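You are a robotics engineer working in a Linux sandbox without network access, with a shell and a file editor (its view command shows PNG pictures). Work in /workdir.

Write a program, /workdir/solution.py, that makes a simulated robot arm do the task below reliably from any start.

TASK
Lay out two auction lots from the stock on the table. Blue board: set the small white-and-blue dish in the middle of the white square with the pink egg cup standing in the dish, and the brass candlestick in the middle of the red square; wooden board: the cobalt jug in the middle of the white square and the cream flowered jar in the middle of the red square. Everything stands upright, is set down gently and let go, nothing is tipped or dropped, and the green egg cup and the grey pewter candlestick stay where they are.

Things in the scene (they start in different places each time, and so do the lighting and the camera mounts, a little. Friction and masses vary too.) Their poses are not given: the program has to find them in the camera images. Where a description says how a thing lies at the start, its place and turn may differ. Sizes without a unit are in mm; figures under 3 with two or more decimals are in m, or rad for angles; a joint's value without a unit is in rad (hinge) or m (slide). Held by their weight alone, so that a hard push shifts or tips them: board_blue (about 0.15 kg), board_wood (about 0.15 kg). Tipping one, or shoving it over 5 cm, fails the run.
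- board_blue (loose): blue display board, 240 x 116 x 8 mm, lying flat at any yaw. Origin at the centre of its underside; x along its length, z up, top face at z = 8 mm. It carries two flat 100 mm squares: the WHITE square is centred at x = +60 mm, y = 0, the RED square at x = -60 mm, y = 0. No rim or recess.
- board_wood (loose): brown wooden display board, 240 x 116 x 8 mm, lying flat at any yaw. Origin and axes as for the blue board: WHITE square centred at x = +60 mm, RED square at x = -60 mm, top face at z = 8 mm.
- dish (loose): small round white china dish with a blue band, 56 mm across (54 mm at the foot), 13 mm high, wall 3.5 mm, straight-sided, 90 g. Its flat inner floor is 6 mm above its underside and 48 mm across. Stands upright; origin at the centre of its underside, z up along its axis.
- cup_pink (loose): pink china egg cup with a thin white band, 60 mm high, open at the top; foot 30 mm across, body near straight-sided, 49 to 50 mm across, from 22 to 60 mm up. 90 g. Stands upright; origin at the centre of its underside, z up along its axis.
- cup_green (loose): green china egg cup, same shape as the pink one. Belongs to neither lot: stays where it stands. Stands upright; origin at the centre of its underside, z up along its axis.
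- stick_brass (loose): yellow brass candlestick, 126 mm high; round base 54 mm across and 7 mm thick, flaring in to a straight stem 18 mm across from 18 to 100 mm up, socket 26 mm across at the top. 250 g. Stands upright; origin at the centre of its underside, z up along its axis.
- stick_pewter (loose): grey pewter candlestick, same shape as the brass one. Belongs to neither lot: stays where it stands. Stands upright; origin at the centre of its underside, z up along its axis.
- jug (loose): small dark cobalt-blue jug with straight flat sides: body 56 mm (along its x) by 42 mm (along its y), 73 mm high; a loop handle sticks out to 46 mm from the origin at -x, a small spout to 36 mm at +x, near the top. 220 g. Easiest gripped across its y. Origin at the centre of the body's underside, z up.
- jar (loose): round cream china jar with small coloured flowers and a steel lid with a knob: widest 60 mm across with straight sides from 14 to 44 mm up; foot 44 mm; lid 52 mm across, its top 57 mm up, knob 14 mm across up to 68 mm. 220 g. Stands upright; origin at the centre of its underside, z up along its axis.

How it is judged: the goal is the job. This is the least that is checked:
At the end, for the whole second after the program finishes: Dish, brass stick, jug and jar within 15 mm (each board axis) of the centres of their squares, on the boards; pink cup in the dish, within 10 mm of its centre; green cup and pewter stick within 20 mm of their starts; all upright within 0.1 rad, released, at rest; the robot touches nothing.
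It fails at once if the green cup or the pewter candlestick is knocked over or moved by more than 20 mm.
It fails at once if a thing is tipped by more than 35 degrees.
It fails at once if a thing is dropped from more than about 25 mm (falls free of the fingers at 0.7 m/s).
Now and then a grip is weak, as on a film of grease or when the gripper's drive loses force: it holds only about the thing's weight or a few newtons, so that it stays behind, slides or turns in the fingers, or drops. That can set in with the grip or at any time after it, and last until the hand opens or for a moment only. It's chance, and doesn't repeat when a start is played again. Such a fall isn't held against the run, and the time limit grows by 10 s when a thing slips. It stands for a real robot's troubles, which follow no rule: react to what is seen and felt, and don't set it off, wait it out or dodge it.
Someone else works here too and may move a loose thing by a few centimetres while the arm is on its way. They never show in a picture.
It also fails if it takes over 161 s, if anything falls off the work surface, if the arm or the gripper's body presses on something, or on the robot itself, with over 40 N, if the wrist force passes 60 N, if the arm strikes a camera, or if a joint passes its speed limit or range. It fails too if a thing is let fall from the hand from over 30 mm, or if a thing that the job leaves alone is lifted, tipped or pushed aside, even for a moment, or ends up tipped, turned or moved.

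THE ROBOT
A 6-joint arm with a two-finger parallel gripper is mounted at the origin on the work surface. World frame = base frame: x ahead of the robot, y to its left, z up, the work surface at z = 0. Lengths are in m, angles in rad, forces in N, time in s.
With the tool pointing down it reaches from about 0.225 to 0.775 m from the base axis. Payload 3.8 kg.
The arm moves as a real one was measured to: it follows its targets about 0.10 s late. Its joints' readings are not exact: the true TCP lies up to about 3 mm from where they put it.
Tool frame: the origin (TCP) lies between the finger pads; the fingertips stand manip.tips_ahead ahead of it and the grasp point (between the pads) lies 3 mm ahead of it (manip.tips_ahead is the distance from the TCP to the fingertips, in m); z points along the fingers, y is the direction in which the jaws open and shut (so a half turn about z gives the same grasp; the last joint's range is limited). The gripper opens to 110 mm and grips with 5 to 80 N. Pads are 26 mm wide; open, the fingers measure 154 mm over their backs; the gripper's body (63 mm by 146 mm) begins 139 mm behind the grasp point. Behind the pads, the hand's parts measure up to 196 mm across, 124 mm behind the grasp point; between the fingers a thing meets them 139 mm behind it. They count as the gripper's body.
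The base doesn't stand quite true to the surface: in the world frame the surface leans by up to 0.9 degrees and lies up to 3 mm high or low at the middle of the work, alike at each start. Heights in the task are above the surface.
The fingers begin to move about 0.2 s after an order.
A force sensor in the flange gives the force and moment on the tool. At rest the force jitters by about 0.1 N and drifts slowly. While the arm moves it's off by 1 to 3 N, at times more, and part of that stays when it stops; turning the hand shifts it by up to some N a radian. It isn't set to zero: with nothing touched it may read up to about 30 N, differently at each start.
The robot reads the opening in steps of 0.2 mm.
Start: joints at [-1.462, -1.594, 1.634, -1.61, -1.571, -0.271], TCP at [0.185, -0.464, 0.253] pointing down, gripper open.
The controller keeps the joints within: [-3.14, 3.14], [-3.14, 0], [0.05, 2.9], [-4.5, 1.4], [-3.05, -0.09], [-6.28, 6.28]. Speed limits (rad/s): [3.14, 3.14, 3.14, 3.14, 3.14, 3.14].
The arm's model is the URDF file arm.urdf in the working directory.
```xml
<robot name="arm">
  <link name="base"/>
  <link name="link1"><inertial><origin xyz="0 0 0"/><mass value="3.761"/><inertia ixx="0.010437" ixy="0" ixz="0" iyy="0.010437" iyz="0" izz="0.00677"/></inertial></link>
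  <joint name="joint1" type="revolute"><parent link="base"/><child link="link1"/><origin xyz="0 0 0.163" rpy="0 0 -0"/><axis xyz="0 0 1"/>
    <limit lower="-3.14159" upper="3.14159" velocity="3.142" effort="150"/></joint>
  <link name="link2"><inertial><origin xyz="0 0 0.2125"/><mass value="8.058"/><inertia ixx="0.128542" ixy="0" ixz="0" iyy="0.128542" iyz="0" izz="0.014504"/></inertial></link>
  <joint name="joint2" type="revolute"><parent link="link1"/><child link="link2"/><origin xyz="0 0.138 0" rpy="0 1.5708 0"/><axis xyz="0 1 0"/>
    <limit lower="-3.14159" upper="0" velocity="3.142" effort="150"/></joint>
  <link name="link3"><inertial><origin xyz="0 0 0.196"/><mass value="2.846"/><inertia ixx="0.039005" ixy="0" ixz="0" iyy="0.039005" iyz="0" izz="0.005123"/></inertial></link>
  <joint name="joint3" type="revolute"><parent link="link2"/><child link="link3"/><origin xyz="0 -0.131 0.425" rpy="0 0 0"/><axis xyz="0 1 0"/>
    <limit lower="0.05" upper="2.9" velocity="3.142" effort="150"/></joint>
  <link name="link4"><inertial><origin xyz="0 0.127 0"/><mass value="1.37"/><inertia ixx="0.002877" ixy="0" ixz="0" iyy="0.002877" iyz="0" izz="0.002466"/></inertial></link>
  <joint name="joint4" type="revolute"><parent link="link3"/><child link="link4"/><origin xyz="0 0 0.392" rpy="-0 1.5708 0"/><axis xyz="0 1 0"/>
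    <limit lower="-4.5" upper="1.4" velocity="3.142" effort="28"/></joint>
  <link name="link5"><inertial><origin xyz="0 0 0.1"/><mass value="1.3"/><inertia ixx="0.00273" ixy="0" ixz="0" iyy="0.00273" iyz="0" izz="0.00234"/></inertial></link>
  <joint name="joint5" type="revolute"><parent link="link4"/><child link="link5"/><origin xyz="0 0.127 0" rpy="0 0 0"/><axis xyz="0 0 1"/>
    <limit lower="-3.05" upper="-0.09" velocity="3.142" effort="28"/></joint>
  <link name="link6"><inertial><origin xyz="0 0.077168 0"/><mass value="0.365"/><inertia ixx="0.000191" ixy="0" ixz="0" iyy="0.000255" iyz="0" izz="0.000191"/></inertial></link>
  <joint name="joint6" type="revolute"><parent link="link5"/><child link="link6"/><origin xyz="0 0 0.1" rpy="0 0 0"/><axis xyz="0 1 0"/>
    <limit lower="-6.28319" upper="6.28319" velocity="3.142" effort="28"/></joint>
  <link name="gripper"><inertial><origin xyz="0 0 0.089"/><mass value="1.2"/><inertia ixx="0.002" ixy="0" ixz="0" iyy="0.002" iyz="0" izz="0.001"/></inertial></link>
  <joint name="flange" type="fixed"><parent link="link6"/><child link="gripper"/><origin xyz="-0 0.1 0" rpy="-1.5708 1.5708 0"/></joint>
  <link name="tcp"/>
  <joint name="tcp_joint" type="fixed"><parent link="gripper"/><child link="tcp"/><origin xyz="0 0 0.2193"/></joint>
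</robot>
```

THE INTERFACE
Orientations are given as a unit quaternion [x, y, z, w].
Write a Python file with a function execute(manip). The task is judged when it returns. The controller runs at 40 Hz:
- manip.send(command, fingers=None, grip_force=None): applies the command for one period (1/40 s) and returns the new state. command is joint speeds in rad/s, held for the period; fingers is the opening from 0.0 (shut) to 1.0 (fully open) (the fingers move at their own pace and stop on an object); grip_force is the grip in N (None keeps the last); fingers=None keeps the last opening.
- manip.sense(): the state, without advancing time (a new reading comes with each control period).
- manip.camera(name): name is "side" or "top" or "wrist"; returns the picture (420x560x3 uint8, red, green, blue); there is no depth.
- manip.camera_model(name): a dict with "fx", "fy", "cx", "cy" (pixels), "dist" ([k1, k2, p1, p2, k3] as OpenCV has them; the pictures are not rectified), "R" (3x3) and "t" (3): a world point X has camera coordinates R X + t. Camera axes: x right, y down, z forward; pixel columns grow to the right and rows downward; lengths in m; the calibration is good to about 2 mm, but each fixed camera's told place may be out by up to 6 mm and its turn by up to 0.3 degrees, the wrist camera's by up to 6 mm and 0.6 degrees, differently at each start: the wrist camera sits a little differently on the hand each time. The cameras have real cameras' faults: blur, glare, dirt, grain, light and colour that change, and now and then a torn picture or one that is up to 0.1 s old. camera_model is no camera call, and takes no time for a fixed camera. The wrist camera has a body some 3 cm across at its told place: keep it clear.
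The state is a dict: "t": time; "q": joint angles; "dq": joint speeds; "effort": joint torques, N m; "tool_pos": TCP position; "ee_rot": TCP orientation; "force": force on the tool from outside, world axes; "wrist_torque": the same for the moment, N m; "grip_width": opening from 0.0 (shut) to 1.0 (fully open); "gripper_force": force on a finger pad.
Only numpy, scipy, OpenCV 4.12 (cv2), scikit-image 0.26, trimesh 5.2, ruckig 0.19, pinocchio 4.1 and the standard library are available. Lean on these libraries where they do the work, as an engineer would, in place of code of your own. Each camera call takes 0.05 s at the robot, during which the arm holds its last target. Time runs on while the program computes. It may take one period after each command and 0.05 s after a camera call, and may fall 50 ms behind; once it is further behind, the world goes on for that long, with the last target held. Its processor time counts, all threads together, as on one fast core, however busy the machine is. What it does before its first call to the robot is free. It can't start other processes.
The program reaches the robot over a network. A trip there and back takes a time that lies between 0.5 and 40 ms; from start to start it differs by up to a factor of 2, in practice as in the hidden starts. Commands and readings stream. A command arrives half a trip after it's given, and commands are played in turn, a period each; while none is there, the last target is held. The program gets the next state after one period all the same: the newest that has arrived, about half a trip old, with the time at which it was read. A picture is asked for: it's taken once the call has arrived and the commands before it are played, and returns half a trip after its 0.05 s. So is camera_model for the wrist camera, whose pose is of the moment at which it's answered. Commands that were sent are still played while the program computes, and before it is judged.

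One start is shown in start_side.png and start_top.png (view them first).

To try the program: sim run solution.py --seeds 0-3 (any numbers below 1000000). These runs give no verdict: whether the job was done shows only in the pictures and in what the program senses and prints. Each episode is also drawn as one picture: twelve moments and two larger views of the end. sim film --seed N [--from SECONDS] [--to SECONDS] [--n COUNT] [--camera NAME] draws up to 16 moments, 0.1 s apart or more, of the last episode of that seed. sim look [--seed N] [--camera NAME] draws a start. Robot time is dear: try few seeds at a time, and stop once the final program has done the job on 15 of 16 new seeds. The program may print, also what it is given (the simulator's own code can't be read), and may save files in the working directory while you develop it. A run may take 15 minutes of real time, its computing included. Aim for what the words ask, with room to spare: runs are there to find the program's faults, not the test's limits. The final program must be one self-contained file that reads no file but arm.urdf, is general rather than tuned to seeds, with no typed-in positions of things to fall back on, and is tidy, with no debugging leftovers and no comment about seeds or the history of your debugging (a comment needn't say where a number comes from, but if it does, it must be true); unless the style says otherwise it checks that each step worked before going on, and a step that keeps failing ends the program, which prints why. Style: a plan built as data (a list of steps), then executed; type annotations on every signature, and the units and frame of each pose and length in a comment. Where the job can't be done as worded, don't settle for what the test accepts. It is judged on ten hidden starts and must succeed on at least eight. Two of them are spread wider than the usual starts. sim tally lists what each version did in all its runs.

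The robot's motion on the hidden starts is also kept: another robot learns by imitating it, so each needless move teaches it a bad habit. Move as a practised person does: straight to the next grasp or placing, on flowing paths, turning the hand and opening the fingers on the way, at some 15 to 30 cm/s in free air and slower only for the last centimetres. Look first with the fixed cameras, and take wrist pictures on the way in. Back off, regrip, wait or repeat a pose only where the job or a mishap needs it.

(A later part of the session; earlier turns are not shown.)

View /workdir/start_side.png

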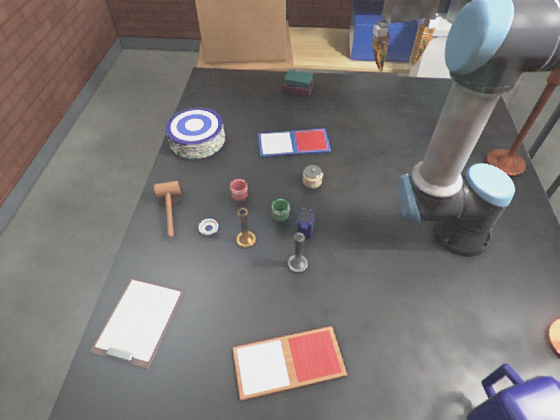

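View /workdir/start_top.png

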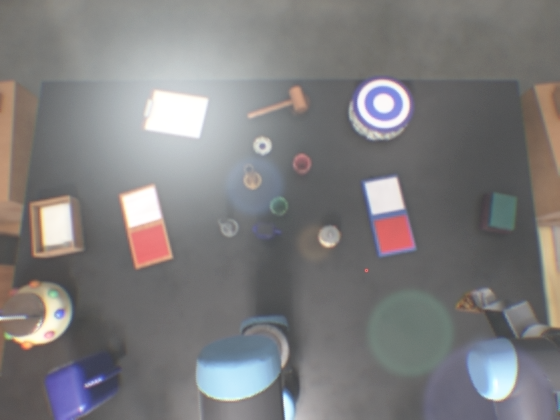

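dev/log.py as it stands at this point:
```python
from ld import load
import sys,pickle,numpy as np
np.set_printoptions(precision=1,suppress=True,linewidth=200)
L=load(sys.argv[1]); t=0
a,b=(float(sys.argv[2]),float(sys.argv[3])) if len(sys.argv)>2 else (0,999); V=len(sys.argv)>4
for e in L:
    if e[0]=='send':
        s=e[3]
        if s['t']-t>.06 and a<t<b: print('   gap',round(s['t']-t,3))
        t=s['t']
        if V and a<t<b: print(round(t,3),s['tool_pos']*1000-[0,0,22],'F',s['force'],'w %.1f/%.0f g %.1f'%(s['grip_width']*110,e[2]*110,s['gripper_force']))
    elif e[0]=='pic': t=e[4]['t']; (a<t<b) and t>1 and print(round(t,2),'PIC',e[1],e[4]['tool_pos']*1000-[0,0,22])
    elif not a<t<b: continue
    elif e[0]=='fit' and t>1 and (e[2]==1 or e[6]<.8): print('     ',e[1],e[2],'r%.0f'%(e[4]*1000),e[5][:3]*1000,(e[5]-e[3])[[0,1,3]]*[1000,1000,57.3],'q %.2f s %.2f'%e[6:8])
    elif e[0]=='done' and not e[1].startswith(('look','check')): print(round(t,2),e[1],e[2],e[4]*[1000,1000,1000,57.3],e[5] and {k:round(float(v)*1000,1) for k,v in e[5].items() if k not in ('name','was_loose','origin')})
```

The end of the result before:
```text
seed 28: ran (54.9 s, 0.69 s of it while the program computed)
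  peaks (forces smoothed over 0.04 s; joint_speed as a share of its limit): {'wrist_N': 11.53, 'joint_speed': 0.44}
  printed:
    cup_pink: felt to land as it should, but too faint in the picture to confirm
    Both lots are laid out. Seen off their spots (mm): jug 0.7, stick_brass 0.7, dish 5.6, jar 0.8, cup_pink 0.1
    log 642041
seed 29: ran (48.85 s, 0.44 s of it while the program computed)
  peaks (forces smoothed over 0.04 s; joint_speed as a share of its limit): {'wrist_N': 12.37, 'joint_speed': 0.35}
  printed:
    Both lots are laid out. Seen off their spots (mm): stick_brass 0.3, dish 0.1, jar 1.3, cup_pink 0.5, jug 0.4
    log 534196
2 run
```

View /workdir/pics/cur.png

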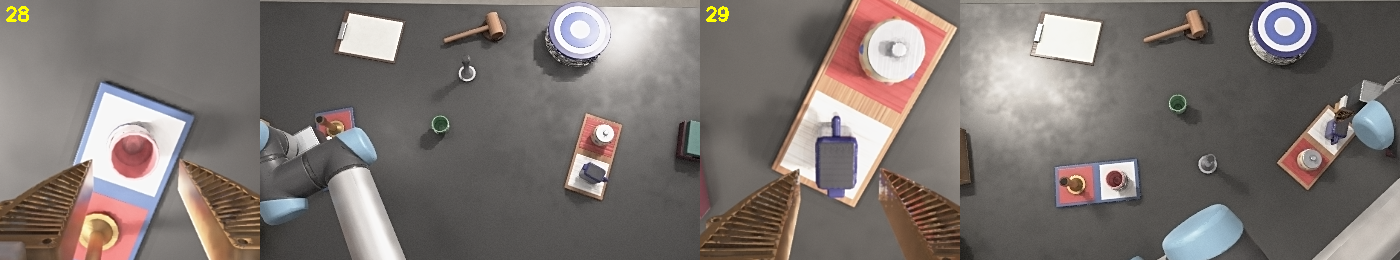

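```bash
cd /workdir; python dev/log.py 642041 38 50 | grep -E 'dish|blue|PIC w' | tail -32; awk 'length>110{print FILENAME": "FNR": "length}' solution.py; sed -n '/^# -* the robot/,$p' solution.py
```

```text
      board_blue 1 r55 [408.8 340.2  -1. ] [-55.  -55.  -20.6] q 0.00 s 0.00
38.41 PIC wrist [658.9 -86.2  36.7]
      board_blue 1 r10 [453.8 385.2  -1. ] [-10.  -10.   -2.3] q 0.00 s 0.00
      board_blue 1 r10 [443.8 375.2  -1. ] [-10.  -10.   -2.3] q 0.00 s 0.00
      board_blue 1 r10 [433.8 365.2  -1. ] [-10.  -10.   -2.3] q 0.00 s 0.00
39.26 PIC wrist [659.7 -86.4  23.6]
      board_blue 1 r10 [453.8 385.2  -1. ] [-10.  -10.   -2.3] q 0.00 s 0.00
      board_blue 1 r10 [443.8 375.2  -1. ] [-10.  -10.   -2.3] q 0.00 s 0.00
      board_blue 1 r10 [433.8 365.2  -1. ] [-10.  -10.   -2.3] q 0.00 s 0.00
41.96 PIC wrist [409.2 361.2  71. ]
      dish 1 r10 [409.6 363.5   7.4] [0.9 1.4 0. ] q 0.86 s 1.00
      dish 1 r55 [408.4 363.1   7.4] [-0.2  1.   0. ] q 0.84 s 1.00
41.96 reach_for dish [409.8 360.4  78.6  30.8] None
42.89 PIC wrist [409.6 363.4   9.4]
      dish 1 r10 [409.6 363.7   7.4] [-0.1  0.3  0. ] q 0.84 s 0.71
42.92 grip dish [409.6 363.5   9.4  30.8] {'ahead': 0.1, 'drop': 2.0, 'twist': 0.0, 'width': 51.5, 'landed_true': 0.0}
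43.34 PIC wrist [408.4 368.7  35.7]
      dish 1 r8 [409.1 366.1  26.6] [ 0.4 -0.5  0. ] q 0.83 s 0.71
      dish 1 r5 [410.1 367.1  16.6] [1.4 0.5 0. ] q 0.87 s 0.73
      board_blue 1 r10 [463.8 395.4  -1. ] [ 0.1  0.2 -0. ] q 0.60 s 0.48
      board_blue 1 r55 [463.4 395.5  -1. ] [-0.4  0.3 -0.2] q 0.59 s 0.44
43.72 PIC wrist [404.8 382.9  23.1]
      dish 1 r8 [406.  381.9  24.8] [ 0.9 -0.7  0. ] q 0.80 s 0.71
      dish 1 r5 [406.5 383.2  14.8] [1.4 0.5 0. ] q 0.83 s 0.73
      board_blue 1 r10 [462.7 395.   -1. ] [-1.1 -0.3 -0.2] q 0.65 s 0.50
44.27 carry dish [403.8 383.5   8.5  30.8] {'ahead': 0.1, 'drop': 2.0, 'twist': 0.0, 'width': 51.5, 'landed_true': 1000.0}
44.62 PIC wrist [403.7 383.5   8.8]
      board_blue 1 r10 [463.9 395.1  -1. ] [ 1.2  0.1 -0. ] q 0.69 s 0.49
      dish 1 r10 [399.1 383.1   7.4] [-5.9 -0.5  0. ] q 0.74 s 0.93
      dish 1 r10 [399.3 383.2   7.4] [0.2 0.  0. ] q 0.74 s 0.95
47.27 PIC wrist [660.1 -85.3 108.4]
48.35 PIC wrist [660.5 -87.1  23.8]
solution.py: 596: 120
solution.py: 635: 112
solution.py: 831: 115
solution.py: 848: 113
solution.py: 901: 111
solution.py: 1064: 111
solution.py: 1194: 115
solution.py: 1223: 114
solution.py: 1236: 118
# ------------------------------------------------------------------------------ the robot

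class Robot:
    """The arm, the hand and the cameras."""

    def __init__(self, manip: Any) -> None:
        self.manip = manip
        self.model = pin.buildModelFromUrdf("arm.urdf")
        self.data = self.model.createData()
        self.tcp = self.model.getFrameId("tcp")
        self.state = manip.sense()
        self.joints = np.array(self.state["q"], float)  # rad, as ordered
        self.pose = self.reached()                      # hand pose, as ordered
        self.opening = self.width()                     # m, as ordered
        self.load: Load | None = None
        self.lifts: list[float] = []                    # N, recent upward forces on the tool
        self.fixed = {name: Camera.from_model(manip.camera_model(name)) for name in ("side", "top")}
        rotation, position = self.tool()
        told = Camera.from_model(manip.camera_model("wrist")).moved(rotation.T, -rotation.T @ position)
        self.wrist = calibrate_wrist(self.steady_picture("wrist"), told, self.width())  # tool frame

    def tool(self) -> tuple[Array, Array]:
        """The tool frame's rotation and position (m) in the world, as read."""
        return Rotation.from_quat(self.state["ee_rot"]).as_matrix(), np.asarray(self.state["tool_pos"])

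    def reached(self) -> Array:
        """The hand pose as read."""
        rotation, position = self.tool()
        return np.r_[position + rotation[:, 2] * self.manip.tips_ahead, math.atan2(rotation[1, 0], rotation[0, 0])]

    def width(self) -> float:
        """The opening (m) as read."""
        return float(self.state["grip_width"]) * FULL_OPENING

    def allowed(self, yaws: Array, point: Array) -> Array:
        """Those yaws (rad) that the last joint can give with the hand at point (m, world frame)."""
        swing = math.atan2(point[1], point[0]) - math.atan2(self.pose[1], self.pose[0])
        return yaws[abs(self.joints[5] + swing - (yaws - self.pose[3])) < WRIST_TURN]

    def go(self, pose: Array) -> None:
        """Order a hand pose for one period."""
        rotation = turn(pose[3]) @ np.diag([1.0, -1.0, -1.0])
        position = pose[:3] + [0, 0, self.manip.tips_ahead]
        joints = self.joints
        for _ in range(2):
            jacobian = pin.computeFrameJacobian(self.model, self.data, joints, self.tcp, pin.LOCAL_WORLD_ALIGNED)
            now = pin.updateFramePlacement(self.model, self.data, self.tcp)
            error = np.r_[position - now.translation, pin.log3(rotation @ now.rotation.T)]
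            joints = joints + np.linalg.solve(jacobian, error)
        if joints[2] < self.model.lowerPositionLimit[2] + 0.1:
            raise Failure("the hand's path leaves the arm's reach")
        speeds = (joints - self.joints) / PERIOD
        speeds /= max(1.0, abs(speeds).max() / JOINT_SPEED)
        self.state = self.manip.send(speeds, fingers=self.opening / FULL_OPENING, grip_force=GRIP_FORCE)
        self.joints, self.pose = self.joints + speeds * PERIOD, pose.copy()
        self.lifts = self.lifts[-11:] + [float(self.state["force"][2])]

    def holding(self) -> bool:
        """Whether something is still between the fingers."""
        return (self.state["gripper_force"] > 2.0 and self.width() > 0.005) or self.load_width_kept()

    def load_width_kept(self) -> bool:
        """Whether the fingers are about as far apart as the load first made them."""
        return self.load is not None and abs(self.width() - self.load.width) < 0.004

    def gripping_firmly(self) -> bool:
        """Whether the pads press as ordered on the load where it was gripped."""
        return self.state["gripper_force"] > FIRM * GRIP_FORCE and self.load_width_kept()

    def push(self) -> float:
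        """How much the upward force (N) on the tool has just risen."""
        return self.lifts[-1] - float(np.median(self.lifts[:8]))

    def brake(self, poses: Array) -> None:
        """Come to rest along the hand poses that were to follow."""
        poses = np.vstack([self.pose, poses])
        for index in np.cumsum(np.linspace(1, 0, 7)[1:]):
            self.go(np.array([np.interp(index, np.arange(len(poses)), axis) for axis in poses.T]))

    def stop_here(self) -> None:
        """Stop going down at once, at the height that the hand has reached."""
        self.go(np.r_[self.pose[:2], self.reached()[2], self.pose[3]])

    def steady_picture(self, name: str) -> Array:
        """The median of three pictures, which is rid of tears and of some grain."""
        a, b, c = (self.manip.camera(name) for _ in range(3))
        return np.maximum(np.minimum(a, b), np.minimum(np.maximum(a, b), c))

    def fingers(self) -> list[Array]:
        """Corners (m, world frame) of the two fingers."""
        rotation, position = self.tool()
        corners = np.vstack([FINGER_OUTLINE, FINGER_ROOT])
        return [finger_points(corners, self.width(), side) @ rotation.T + position for side in (-1, 1)]

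    def body(self) -> list[Array]:
        """Corners (m, world frame) of convex bodies that cover the arm, the hand and the load."""
        pin.forwardKinematics(self.model, self.data, np.asarray(self.state["q"], float))
        rotation, position = self.tool()
        joints = [self.data.oMi[k].translation.copy() for k in range(2, 7)] + [position - 0.2 * rotation[:, 2]]
        ball = lathe((45, -65), (75, -25), (75, 25), (45, 65))[::3]
        bodies = [np.vstack([a + ball, b + ball]) for a, b in itertools.pairwise(joints)]
        bodies.append(block((-35, 35), (-98, 98), (-220, -120)) @ rotation.T + position)
        return bodies + self.fingers() + self.carried()

    def carried(self) -> list[Array]:
        """Corners (m, world frame) of the load's parts."""
        return placed_parts(self.load.name, self.load.pose(self.reached())) if self.load else []

    def wrist_view(self) -> View:
        """A wrist picture. The state is set to that of the picture's moment."""
        before = self.manip.sense()
        picture = self.manip.camera("wrist")
        after = self.manip.sense()
        share = max(0.0, 1 - EXPOSURE / max(after["t"] - before["t"], EXPOSURE))
        position = np.asarray(before["tool_pos"]) * (1 - share) + np.asarray(after["tool_pos"]) * share
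        self.state = {**before, "tool_pos": position}
        return View(picture, self.wrist.moved(*self.tool()), self.fingers())

    def fixed_views(self, steady: bool = False) -> list[View]:
        take = self.steady_picture if steady else self.manip.camera
        pictures = {name: take(name) for name in self.fixed}
        self.state = self.manip.sense()
        body = self.body()
        return [View(pictures[name], camera, body) for name, camera in self.fixed.items()]


# ------------------------------------------------------------------------------ the job

def first_look(robot: Robot) -> Scene:
    """Find everything with the fixed cameras."""
    for _ in range(ATTEMPTS):
        views = robot.fixed_views(steady=True)
        poses = find_everything(views)
        if len(poses) == len(SHAPES):
            for view in views:
                view.hide(part for name, pose in poses.items() for part in placed_parts(name, pose))
            return Scene(poses, find_clutter(views, [poses[name] for name in STOCK]))
    raise Failure("cannot find " + ", ".join(name for name in SHAPES if name not in poses))


def grasp_yaws(name: str, pose: Array, now: float) -> Array:
    """The hand yaws (rad), near now, at which a thing at a pose can be gripped."""
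    if SHAPES[name].is_round:
        return now + np.linspace(-math.pi / 2, math.pi / 2, 37)
    return now + wrap(pose[3] + np.array([0, math.pi]) - now)


def make_plan(scene: Scene, hand: Array) -> list[Transfer]:
    """The job's steps in the order that leaves the fingers room and is shortest from the hand
    pose, with every base in place before anything goes on it."""
    spots = {step.thing: scene.spot(step) for step in JOB if step.base in BOARDS}
    spots.update({step.thing: spots[step.base] for step in JOB if step.base in STOCK})

    @functools.cache
    def trouble(name: str, gone: frozenset[str]) -> float:
        """The path length (m) worth spending to avoid taking a thing while only these are gone."""
        pose, shape, posts = scene.poses[name], SHAPES[name], scene.posts(gone | {name})
        gap = elbow_room(pose[:3] + [0, 0, shape.tip_height], grasp_yaws(name, pose, 0.0),
                         shape.width + 2 * JAW_ROOM[0], posts).max()
        posts = np.vstack([posts] + [placed_posts(other, np.r_[spots[other], 0]) for other in gone])
        line = np.linspace(pose[:2], spots[name][:2], 20)[1:]
        crossed = np.linalg.norm(line[:, None] - posts[:, :2], axis=2).min(axis=0) < posts[:, 2] + 0.045
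        return 50 * max(0.015 - gap, 0) + HEIGHT_COST * posts[crossed, 3].max(initial=0.0)

    def cost(order: Sequence[Transfer]) -> float:
        gone, at, total = frozenset[str](), hand, 0.0
        for step in order:
            if step.base in STOCK and step.base not in gone:
                return math.inf
            total += apart(at, scene.poses[step.thing]) + trouble(step.thing, gone)
            gone, at = gone | {step.thing}, spots[step.thing]
        return total

    return list(min(itertools.permutations(JOB), key=cost))


class Worker:
    """Carries out transfers, checking each stage."""

    def __init__(self, robot: Robot, scene: Scene) -> None:
        self.robot, self.scene = robot, scene

    def in_place(self, step: Transfer) -> bool:
        """Whether a step's thing is on its spot. The dish cannot be taken from under the cup, so
        with the cup in it only a larger error counts."""
        off = apart(self.scene.poses[step.thing], self.scene.spot(step))
        return off < (1.5 * IN_PLACE if self.covered(step.thing) else IN_PLACE)

    def covered(self, name: str) -> bool:
        """Whether this is the dish with the cup standing in it."""
        poses = self.scene.poses
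        return name == "dish" and "cup_pink" in poses and apart(poses["cup_pink"], poses["dish"]) < 0.015

    def watch_all(self, views: Sequence[View], but: str = "") -> None:
        """Notice in the fixed views whatever has been moved. A thing on a board is judged against
        that board, which takes out the cameras' own error."""
        scene = self.scene
        biases = {name: scene.watch(views, name, np.zeros(4)) for name in BOARDS}
        for name in STOCK:
            if name != but and name in scene.poses and not self.covered(name):
                under = scene.board_under(scene.poses[name])
                bias = biases[under] if under else np.zeros(4)
                if bias is not None:
                    scene.watch(views, name, bias)

    def can_set_down(self, hand: Array) -> bool:
        """Whether the load could be set down and let go straight below a hand pose: where it was
        taken from, or clear of other things and of the boards' edges."""
        scene, load = self.scene, self.robot.load
        pose, posts, radius = load.pose(hand), scene.posts(BOARDS), SHAPES[load.name].radius
        if apart(pose, load.origin) < 0.005:
            return True
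        low = np.r_[hand[:2], scene.ground(load.name, pose) + load.drop]
        return bool((np.hypot(*(posts[:, :2] - pose[:2]).T) - posts[:, 2]).min() > radius + 0.008
                    and elbow_room(low, hand[3:], load.width + 2 * JAW_ROOM[0], scene.posts())[0] > 0.002
                    and all(abs(beyond_board(pose, scene.poses[b])) > min(radius, 0.03) for b in BOARDS))

    def travel(self, poses: Array, count: int | None = None) -> Array:
        """Follow the first count of some hand poses and return the rest. If the grip weakens, stop
        as soon as there is room to set the load down, unless it is all but there."""
        robot = self.robot
        for index, pose in enumerate(poses[:count]):
            robot.go(pose)
            if robot.load is None or robot.gripping_firmly():
                continue
            robot.load.was_loose = True
            stop = poses[min(index + 3, len(poses) - 1)]
            if not robot.holding() or (apart(stop, poses[-1]) > 0.03 and self.can_set_down(stop)):
                robot.brake(poses[index + 1:])
                raise WeakGrip
        return poses[len(poses[:count]):]

    def descend(self, poses: Array, gentle_below: float) -> bool:
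        """Follow hand poses downward until something is touched; below world z gentle_below (m)
        a light touch counts. Returns whether there was one."""
        robot = self.robot
        for pose in poses:
            robot.go(pose)
            if robot.push() > (TOUCH_FORCE if robot.reached()[2] < gentle_below else BUMP_FORCE):
< truncated lines 281-327 >
...around(self, name: str) -> bool:
        """Whether the open fingers already stand on either side of a thing."""
        hand, pose, shape = self.robot.pose, self.scene.poses[name], SHAPES[name]
        square = shape.is_round or abs(wrap(pose[3] - hand[3], math.pi)) < 0.15
        return square and apart(hand, pose) < 0.005 and hand[2] < pose[2] + shape.height

    def reach_for(self, step: Transfer) -> Array | None:
        """Bring the open fingers above a step's thing. Returns the hand poses on to the grasp, or
        None if the thing turns out to be in place."""
        robot, scene, name, shape = self.robot, self.scene, step.thing, SHAPES[step.thing]
        if self.around(name):
            return vertical(robot.pose, scene.poses[name][2] + shape.tip_height)
        for _ in range(ATTEMPTS):
            goal, opening, _ = self.grasp_for(name)
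            top = scene.poses[name][2] + shape.height
            poses = route(robot.pose, goal, top + PICK_ENTRY, max(opening, robot.opening), scene.posts())
            # The look waits until the lagging arm is on its way down, when a stale picture does no harm.
            count = min(arrival(poses, 0.002, top + PICK_ENTRY + 0.04) + 5, len(poses) - 8)
            clear = min(int(np.searchsorted(arc_lengths(poses[:, :2]), 0.005)), count // 2)
            poses = self.travel(poses, clear)
            robot.opening = opening
            poses = self.travel(poses, count - clear)
            if self.look_at_stock(name) and not self.in_place(step):
                shift = self.correction(name, goal, opening)
                if shift is not None:
                    return bend_toward(poses, shift, 0.036)
            robot.brake(poses)
            if not self.look_at_stock(name):
                scene.watch(robot.fixed_views(), name, np.zeros(4), 0.12)
            elif self.in_place(step):
                return None
            else:
                goal, robot.opening, _ = self.grasp_for(name)
                return route(robot.pose, goal, top + 0.010, max(opening, robot.opening), scene.posts())
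        raise Mishap("it cannot be made out standing upright")

    def correction(self, name: str, goal: Array, opening: float) -> Array | None:
        """The shift [x, y, z, yaw] from a planned grasp to the thing as last seen, or None if it
        is large or would crowd the fingers, opening (m) apart."""
        pose, shape = self.scene.poses[name], SHAPES[name]
        twist = 0.0 if shape.is_round else wrap(pose[3] - goal[3], math.pi)
        aim = np.r_[pose[:3] + [0, 0, shape.tip_height], goal[3] + twist]
        gap = elbow_room(aim[:3], aim[3:], opening, self.scene.posts([name]))[0]
        roomy = gap > min(0.004, self.grasp_for(name)[2] - 0.002)
        return aim - goal if roomy and apart(aim, goal) < SMALL_SHIFT and abs(twist) < 0.35 else None

    def grip(self, name: str, poses: Array) -> None:
        """Go down the hand poses and close gently on a thing, using the moment to look around."""
        robot, scene, shape = self.robot, self.scene, SHAPES[name]
        # The fingers answer late, so their closing is ordered during the last few periods.
        closing = np.linspace(robot.opening, shape.width - 0.004, 7)[1:]
        touched = self.descend(poses[:-4], -math.inf)
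        if touched and robot.pose[2] > poses[-1, 2] + 0.005:
            raise Mishap("the fingers met something on the way down")
        last = [] if touched else list(poses[-4:])
        for opening in (*closing, 0.0):
            robot.opening = opening
            robot.go(last.pop(0) if last else robot.pose)
        self.watch_all(robot.fixed_views(), name)
        for _ in range(20):
            robot.go(robot.pose)
            if robot.state["gripper_force"] > FIRM * GRIP_FORCE:
                break
        else:
            raise Mishap("the fingers found no firm hold")
        scene.measure(robot.wrist_view(), name, 0.0)
        robot.go(robot.pose)
        if abs(robot.width() - shape.width) > 0.009:
            raise Mishap(f"the fingers closed to {robot.width() * 1000:.0f} mm")
        pose, hand = scene.poses.pop(name), robot.reached()
        twist = 0.0 if shape.is_round else round((pose[3] - hand[3]) / math.pi) * math.pi
        ahead = float(((pose - hand)[:3] @ turn(hand[3]))[0])
        robot.load = Load(name, pose, ahead, hand[2] - pose[2], twist, robot.width())

    def release_for(self, step: Transfer, yaw: float) -> Array:
        """The hand pose, at a yaw (rad), that stands the load on its spot."""
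        hand = np.r_[0, 0, 0, yaw]
        return np.r_[self.scene.spot(step) - self.robot.load.pose(hand)[:3], yaw]

    def check_load(self, view: View) -> bool:
        """Notice in a wrist view whether the load has slid down in the fingers. Returns whether
        it was seen."""
        load, hand = self.robot.load, self.robot.reached()
        shape = SHAPES[load.name]
        fits = [best_fit([view], load.name, load.pose(hand), 0.008, 0.0012)]
        if fits[0].quality < SURE:
            fits += [best_fit([view], load.name, load.pose(hand) - [0, 0, lower, 0], 0.005, 0.0012)
                     for lower in np.arange(0.010, shape.height - load.drop, 0.010)]
        fit = max(fits, key=lambda f: f.quality)
        # It can only have slid down its axis: find where the line of sight to it meets that axis.
        middle = 0.6 * shape.height
        ray, axis = ((point - view.camera.eye) @ turn(hand[3])
                     for point in (fit.pose[:3] + [0, 0, middle], load.pose(hand)[:3] + [0, 0, middle]))
        slide = float(axis[2] - ray[2] * axis[0] / ray[0])
        if fit.quality > FOUND and slide > (0.004 if load.was_loose else 0.010):
            load.drop += slide
        return fit.quality > FOUND

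    def look_at_spot(self, step: Transfer, in_passing: bool) -> bool:
        """Measure in a wrist picture how the load hangs and where its base is. A picture taken in
        passing only serves to find what has moved or is not yet well known. Returns whether the
        board was found."""
        scene, view, name = self.scene, self.robot.wrist_view(), board_of(step)
        self.check_load(view)
        view.hide(self.robot.carried())
        known = any(scene.board_under(pose) == name for other, pose in scene.poses.items() if other in STOCK)
        found = scene.measure(view, name, slack=DOUBTFUL * known) if in_passing else scene.measure(view, name, 0.0)
        if step.base in STOCK:
            scene.measure(view, step.base, slack=DOUBTFUL)
        return found

    def release_yaws(self, step: Transfer) -> Array:
        """The hand yaws (rad) at which the load may be set down. A small base is approached with
        the camera leading or at the side, so that the load does not hide it."""
        hand, spot = self.robot.pose, self.scene.spot(step)
        yaws = self.robot.allowed(hand[3] + np.linspace(-math.pi / 2, math.pi / 2, 37), spot)
        leading = np.cos(yaws - math.atan2(spot[1] - hand[1], spot[0] - hand[0])) < 0.1
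        return yaws[leading] if step.base in STOCK and apart(hand, spot) > 0.1 and leading.any() else yaws

    def base_ready(self, step: Transfer) -> bool:
        """Whether a step's base is in place, if it is itself one of the things to be placed."""
        return all(self.in_place(below) for below in JOB if below.thing == step.base)

    def carry(self, step: Transfer) -> float:
        """Carry the load to its spot and land it, or back if its base has been pushed out of
        place. Returns the opening (m) to let go with."""
        robot, scene, load = self.robot, self.scene, self.robot.load
        lifted = placed_posts(load.name, load.origin)
        lifted[:, 3] -= load.drop + HEAD_ROOM  # the fingers are to clear it, should it stay behind
        for attempt in range(2 * ATTEMPTS):
            if not self.base_ready(step):
                board_pose = scene.poses[board_of(step)]
                back = (load.origin - board_pose)[:3] @ turn(board_pose[3])  # m, board frame
                step = Transfer(step.thing, board_of(step), tuple(back))
            point = self.release_for(step, robot.pose[3])[:3]
            yaw, opening, _ = choose_yaw(point, self.release_yaws(step), robot.pose[3], load.width, scene.posts())
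            try:
                if self.deliver(step, yaw, np.vstack([scene.posts(), lifted]), trust=attempt > 0):
                    return opening
            except WeakGrip:
                self.save_load()
        raise Failure(f"{step.thing} cannot be brought to its spot")

    def deliver(self, step: Transfer, yaw: float, posts: Array, trust: bool) -> bool:
        """Take the load past the posts and land it with the hand at yaw (rad). Stops and returns
        False if the spot has moved far or, unless it is taken on trust, cannot be seen."""
        robot = self.robot
        goal = self.release_for(step, yaw)
        poses = route(robot.pose, goal - [0, 0, 0.003, 0], goal[2] + PLACE_ENTRY, robot.load.width, posts, robot.load)
        poses = self.travel(poses, arrival(poses, 0.025 if step.base in STOCK else 0.012, goal[2] + 0.11))
        found = self.look_at_spot(step, in_passing=True)
        if not found or apart(self.release_for(step, yaw), goal) > DOUBTFUL:  # it may be a stale picture
            poses = self.travel(poses, 2)
            found = self.look_at_spot(step, in_passing=True)
        aim = self.release_for(step, yaw)
        on_course = apart(aim, goal) < SMALL_SHIFT and aim[2] < goal[2] + 0.005 and self.base_ready(step)
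        if not (on_course and (found or trust)):
            robot.brake(poses)
            if not found:
                self.watch_all(robot.fixed_views())
            return False
        poses = bend_toward(poses, aim - goal, 0.030)
        poses = self.travel(poses, arrival(poses, 0.002, aim[2] + 0.030))
        count = arrival(poses, 0.002, aim[2] + 0.010)
        if not self.descend(poses[:count], -math.inf):
            self.look_at_spot(step, in_passing=False)
            shift = self.release_for(step, yaw) - aim
            if math.hypot(shift[0], shift[1]) > (0.005 if step.base in STOCK else 0.015):
                robot.brake(poses[count:])
                return False
            self.land(bend_toward(poses[count:], shift, 0.008))
        return self.check_landing(step)

    def check_landing(self, step: Transfer) -> bool:
        """Whether the load may be let go where it has landed. If it was felt too high up on a
        base with a rim, lift it and look whether the base has moved or the load has slid."""
        robot, scene, load = self.robot, self.scene, self.robot.load
        early = robot.reached()[2] - self.release_for(step, robot.pose[3])[2]  # m
        load.landed_true = abs(early) < 0.004 and not load.was_loose
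        if early < 0.004 or step.base in BOARDS:
            return True
        self.travel(vertical(robot.pose, robot.pose[2] + 0.10))
        view, before = robot.wrist_view(), scene.poses[step.base]
        view.hide(robot.carried())
        if not scene.measure(view, step.base):
            self.watch_all(robot.fixed_views())
        elif apart(scene.poses[step.base], before) < 0.005:
            load.drop += early
        return False

    def let_go(self, opening: float) -> None:
        """Open the fingers to opening (m) where they are."""
        robot = self.robot
        if robot.load:
            self.scene.put(robot.load.name, robot.load.pose(robot.reached()))
        robot.load, robot.opening = None, opening
        for _ in range(40):
            robot.go(robot.pose)
            if robot.width() > opening - 0.008:
                return
        raise Failure("the fingers do not open")

    def transfer(self, step: Transfer) -> None:
        """Take a thing, stand it on its spot, and see where it has come to stand."""
        way_down = self.reach_for(step)
        if way_down is None:
            return
        self.grip(step.thing, way_down)
        load = self.robot.load
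        self.let_go(self.carry(step))
        view = self.robot.wrist_view()
        self.scene.measure(view, board_of(step), 0.0)
        if not self.scene.measure(view, step.thing, 0.0):
            if not load.landed_true:
                raise Mishap("it is not seen standing where it was let go")
            print(f"{step.thing}: felt to land as it should, but too faint in the picture to confirm")

    def recover(self, name: str) -> None:
        """Open the hand and find the thing again, backing off upward unless it is right there."""
        robot, scene, shape = self.robot, self.scene, SHAPES[name]
        self.let_go(shape.width + 2 * JAW_ROOM[0])
        if scene.measure(robot.wrist_view(), name, 0.0) and self.around(name):
            return
        self.travel(vertical(robot.pose, max(robot.pose[2], scene.poses[name][2] + shape.height + 0.09)))
        for _ in range(ATTEMPTS):
            if scene.measure(robot.wrist_view(), name, 0.10):
                return
            before = scene.poses[name]
            scene.watch(robot.fixed_views(), name, np.zeros(4), 0.2)
            if apart(scene.poses[name], before) > 0.03:  # the next approach will look closely
                return
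        raise Failure(f"{name} is nowhere to be seen standing upright")

    def withdraw(self, name: str) -> None:
        """Lift the hand clear of the thing that it has let go, and look the work over."""
        hand = self.robot.pose
        self.travel(vertical(hand, max(hand[2], self.scene.poses[name][2] + SHAPES[name].height + 0.05)))
        self.watch_all(self.robot.fixed_views())

    def run(self, plan: Sequence[Transfer]) -> None:
        """Do each step whose thing is not in place, until there is none."""
        attempts = dict.fromkeys(plan, 0)
        while step := next((s for s in plan if not self.in_place(s)), None):
            attempts[step] += 1
            if attempts[step] > ATTEMPTS:
                raise Failure(f"{step.thing} is not in place after {ATTEMPTS} attempts")
            if self.covered(step.thing):
                raise Failure("the dish is off its spot with the cup standing in it")
            try:
                self.transfer(step)
            except Mishap as mishap:
                print(f"{step.thing}: {mishap}")
                self.recover(step.thing)
            if all(self.in_place(s) for s in plan):
                self.withdraw(step.thing)


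def execute(manip: Any) -> None:
    """Look, plan, and carry the plan out."""
    cv2.setNumThreads(1)
    try:
        robot = Robot(manip)
        scene = first_look(robot)
        plan = make_plan(scene, robot.pose)
        Worker(robot, scene).run(plan)
    except Failure as failure:
        print(f"Stopped: {failure}")
        return
    offsets = (f"{s.thing} {apart(scene.poses[s.thing], scene.spot(s)) * 1000:.1f}" for s in plan)
    print("Both lots are laid out. Seen off their spots (mm): " + ", ".join(offsets))
```

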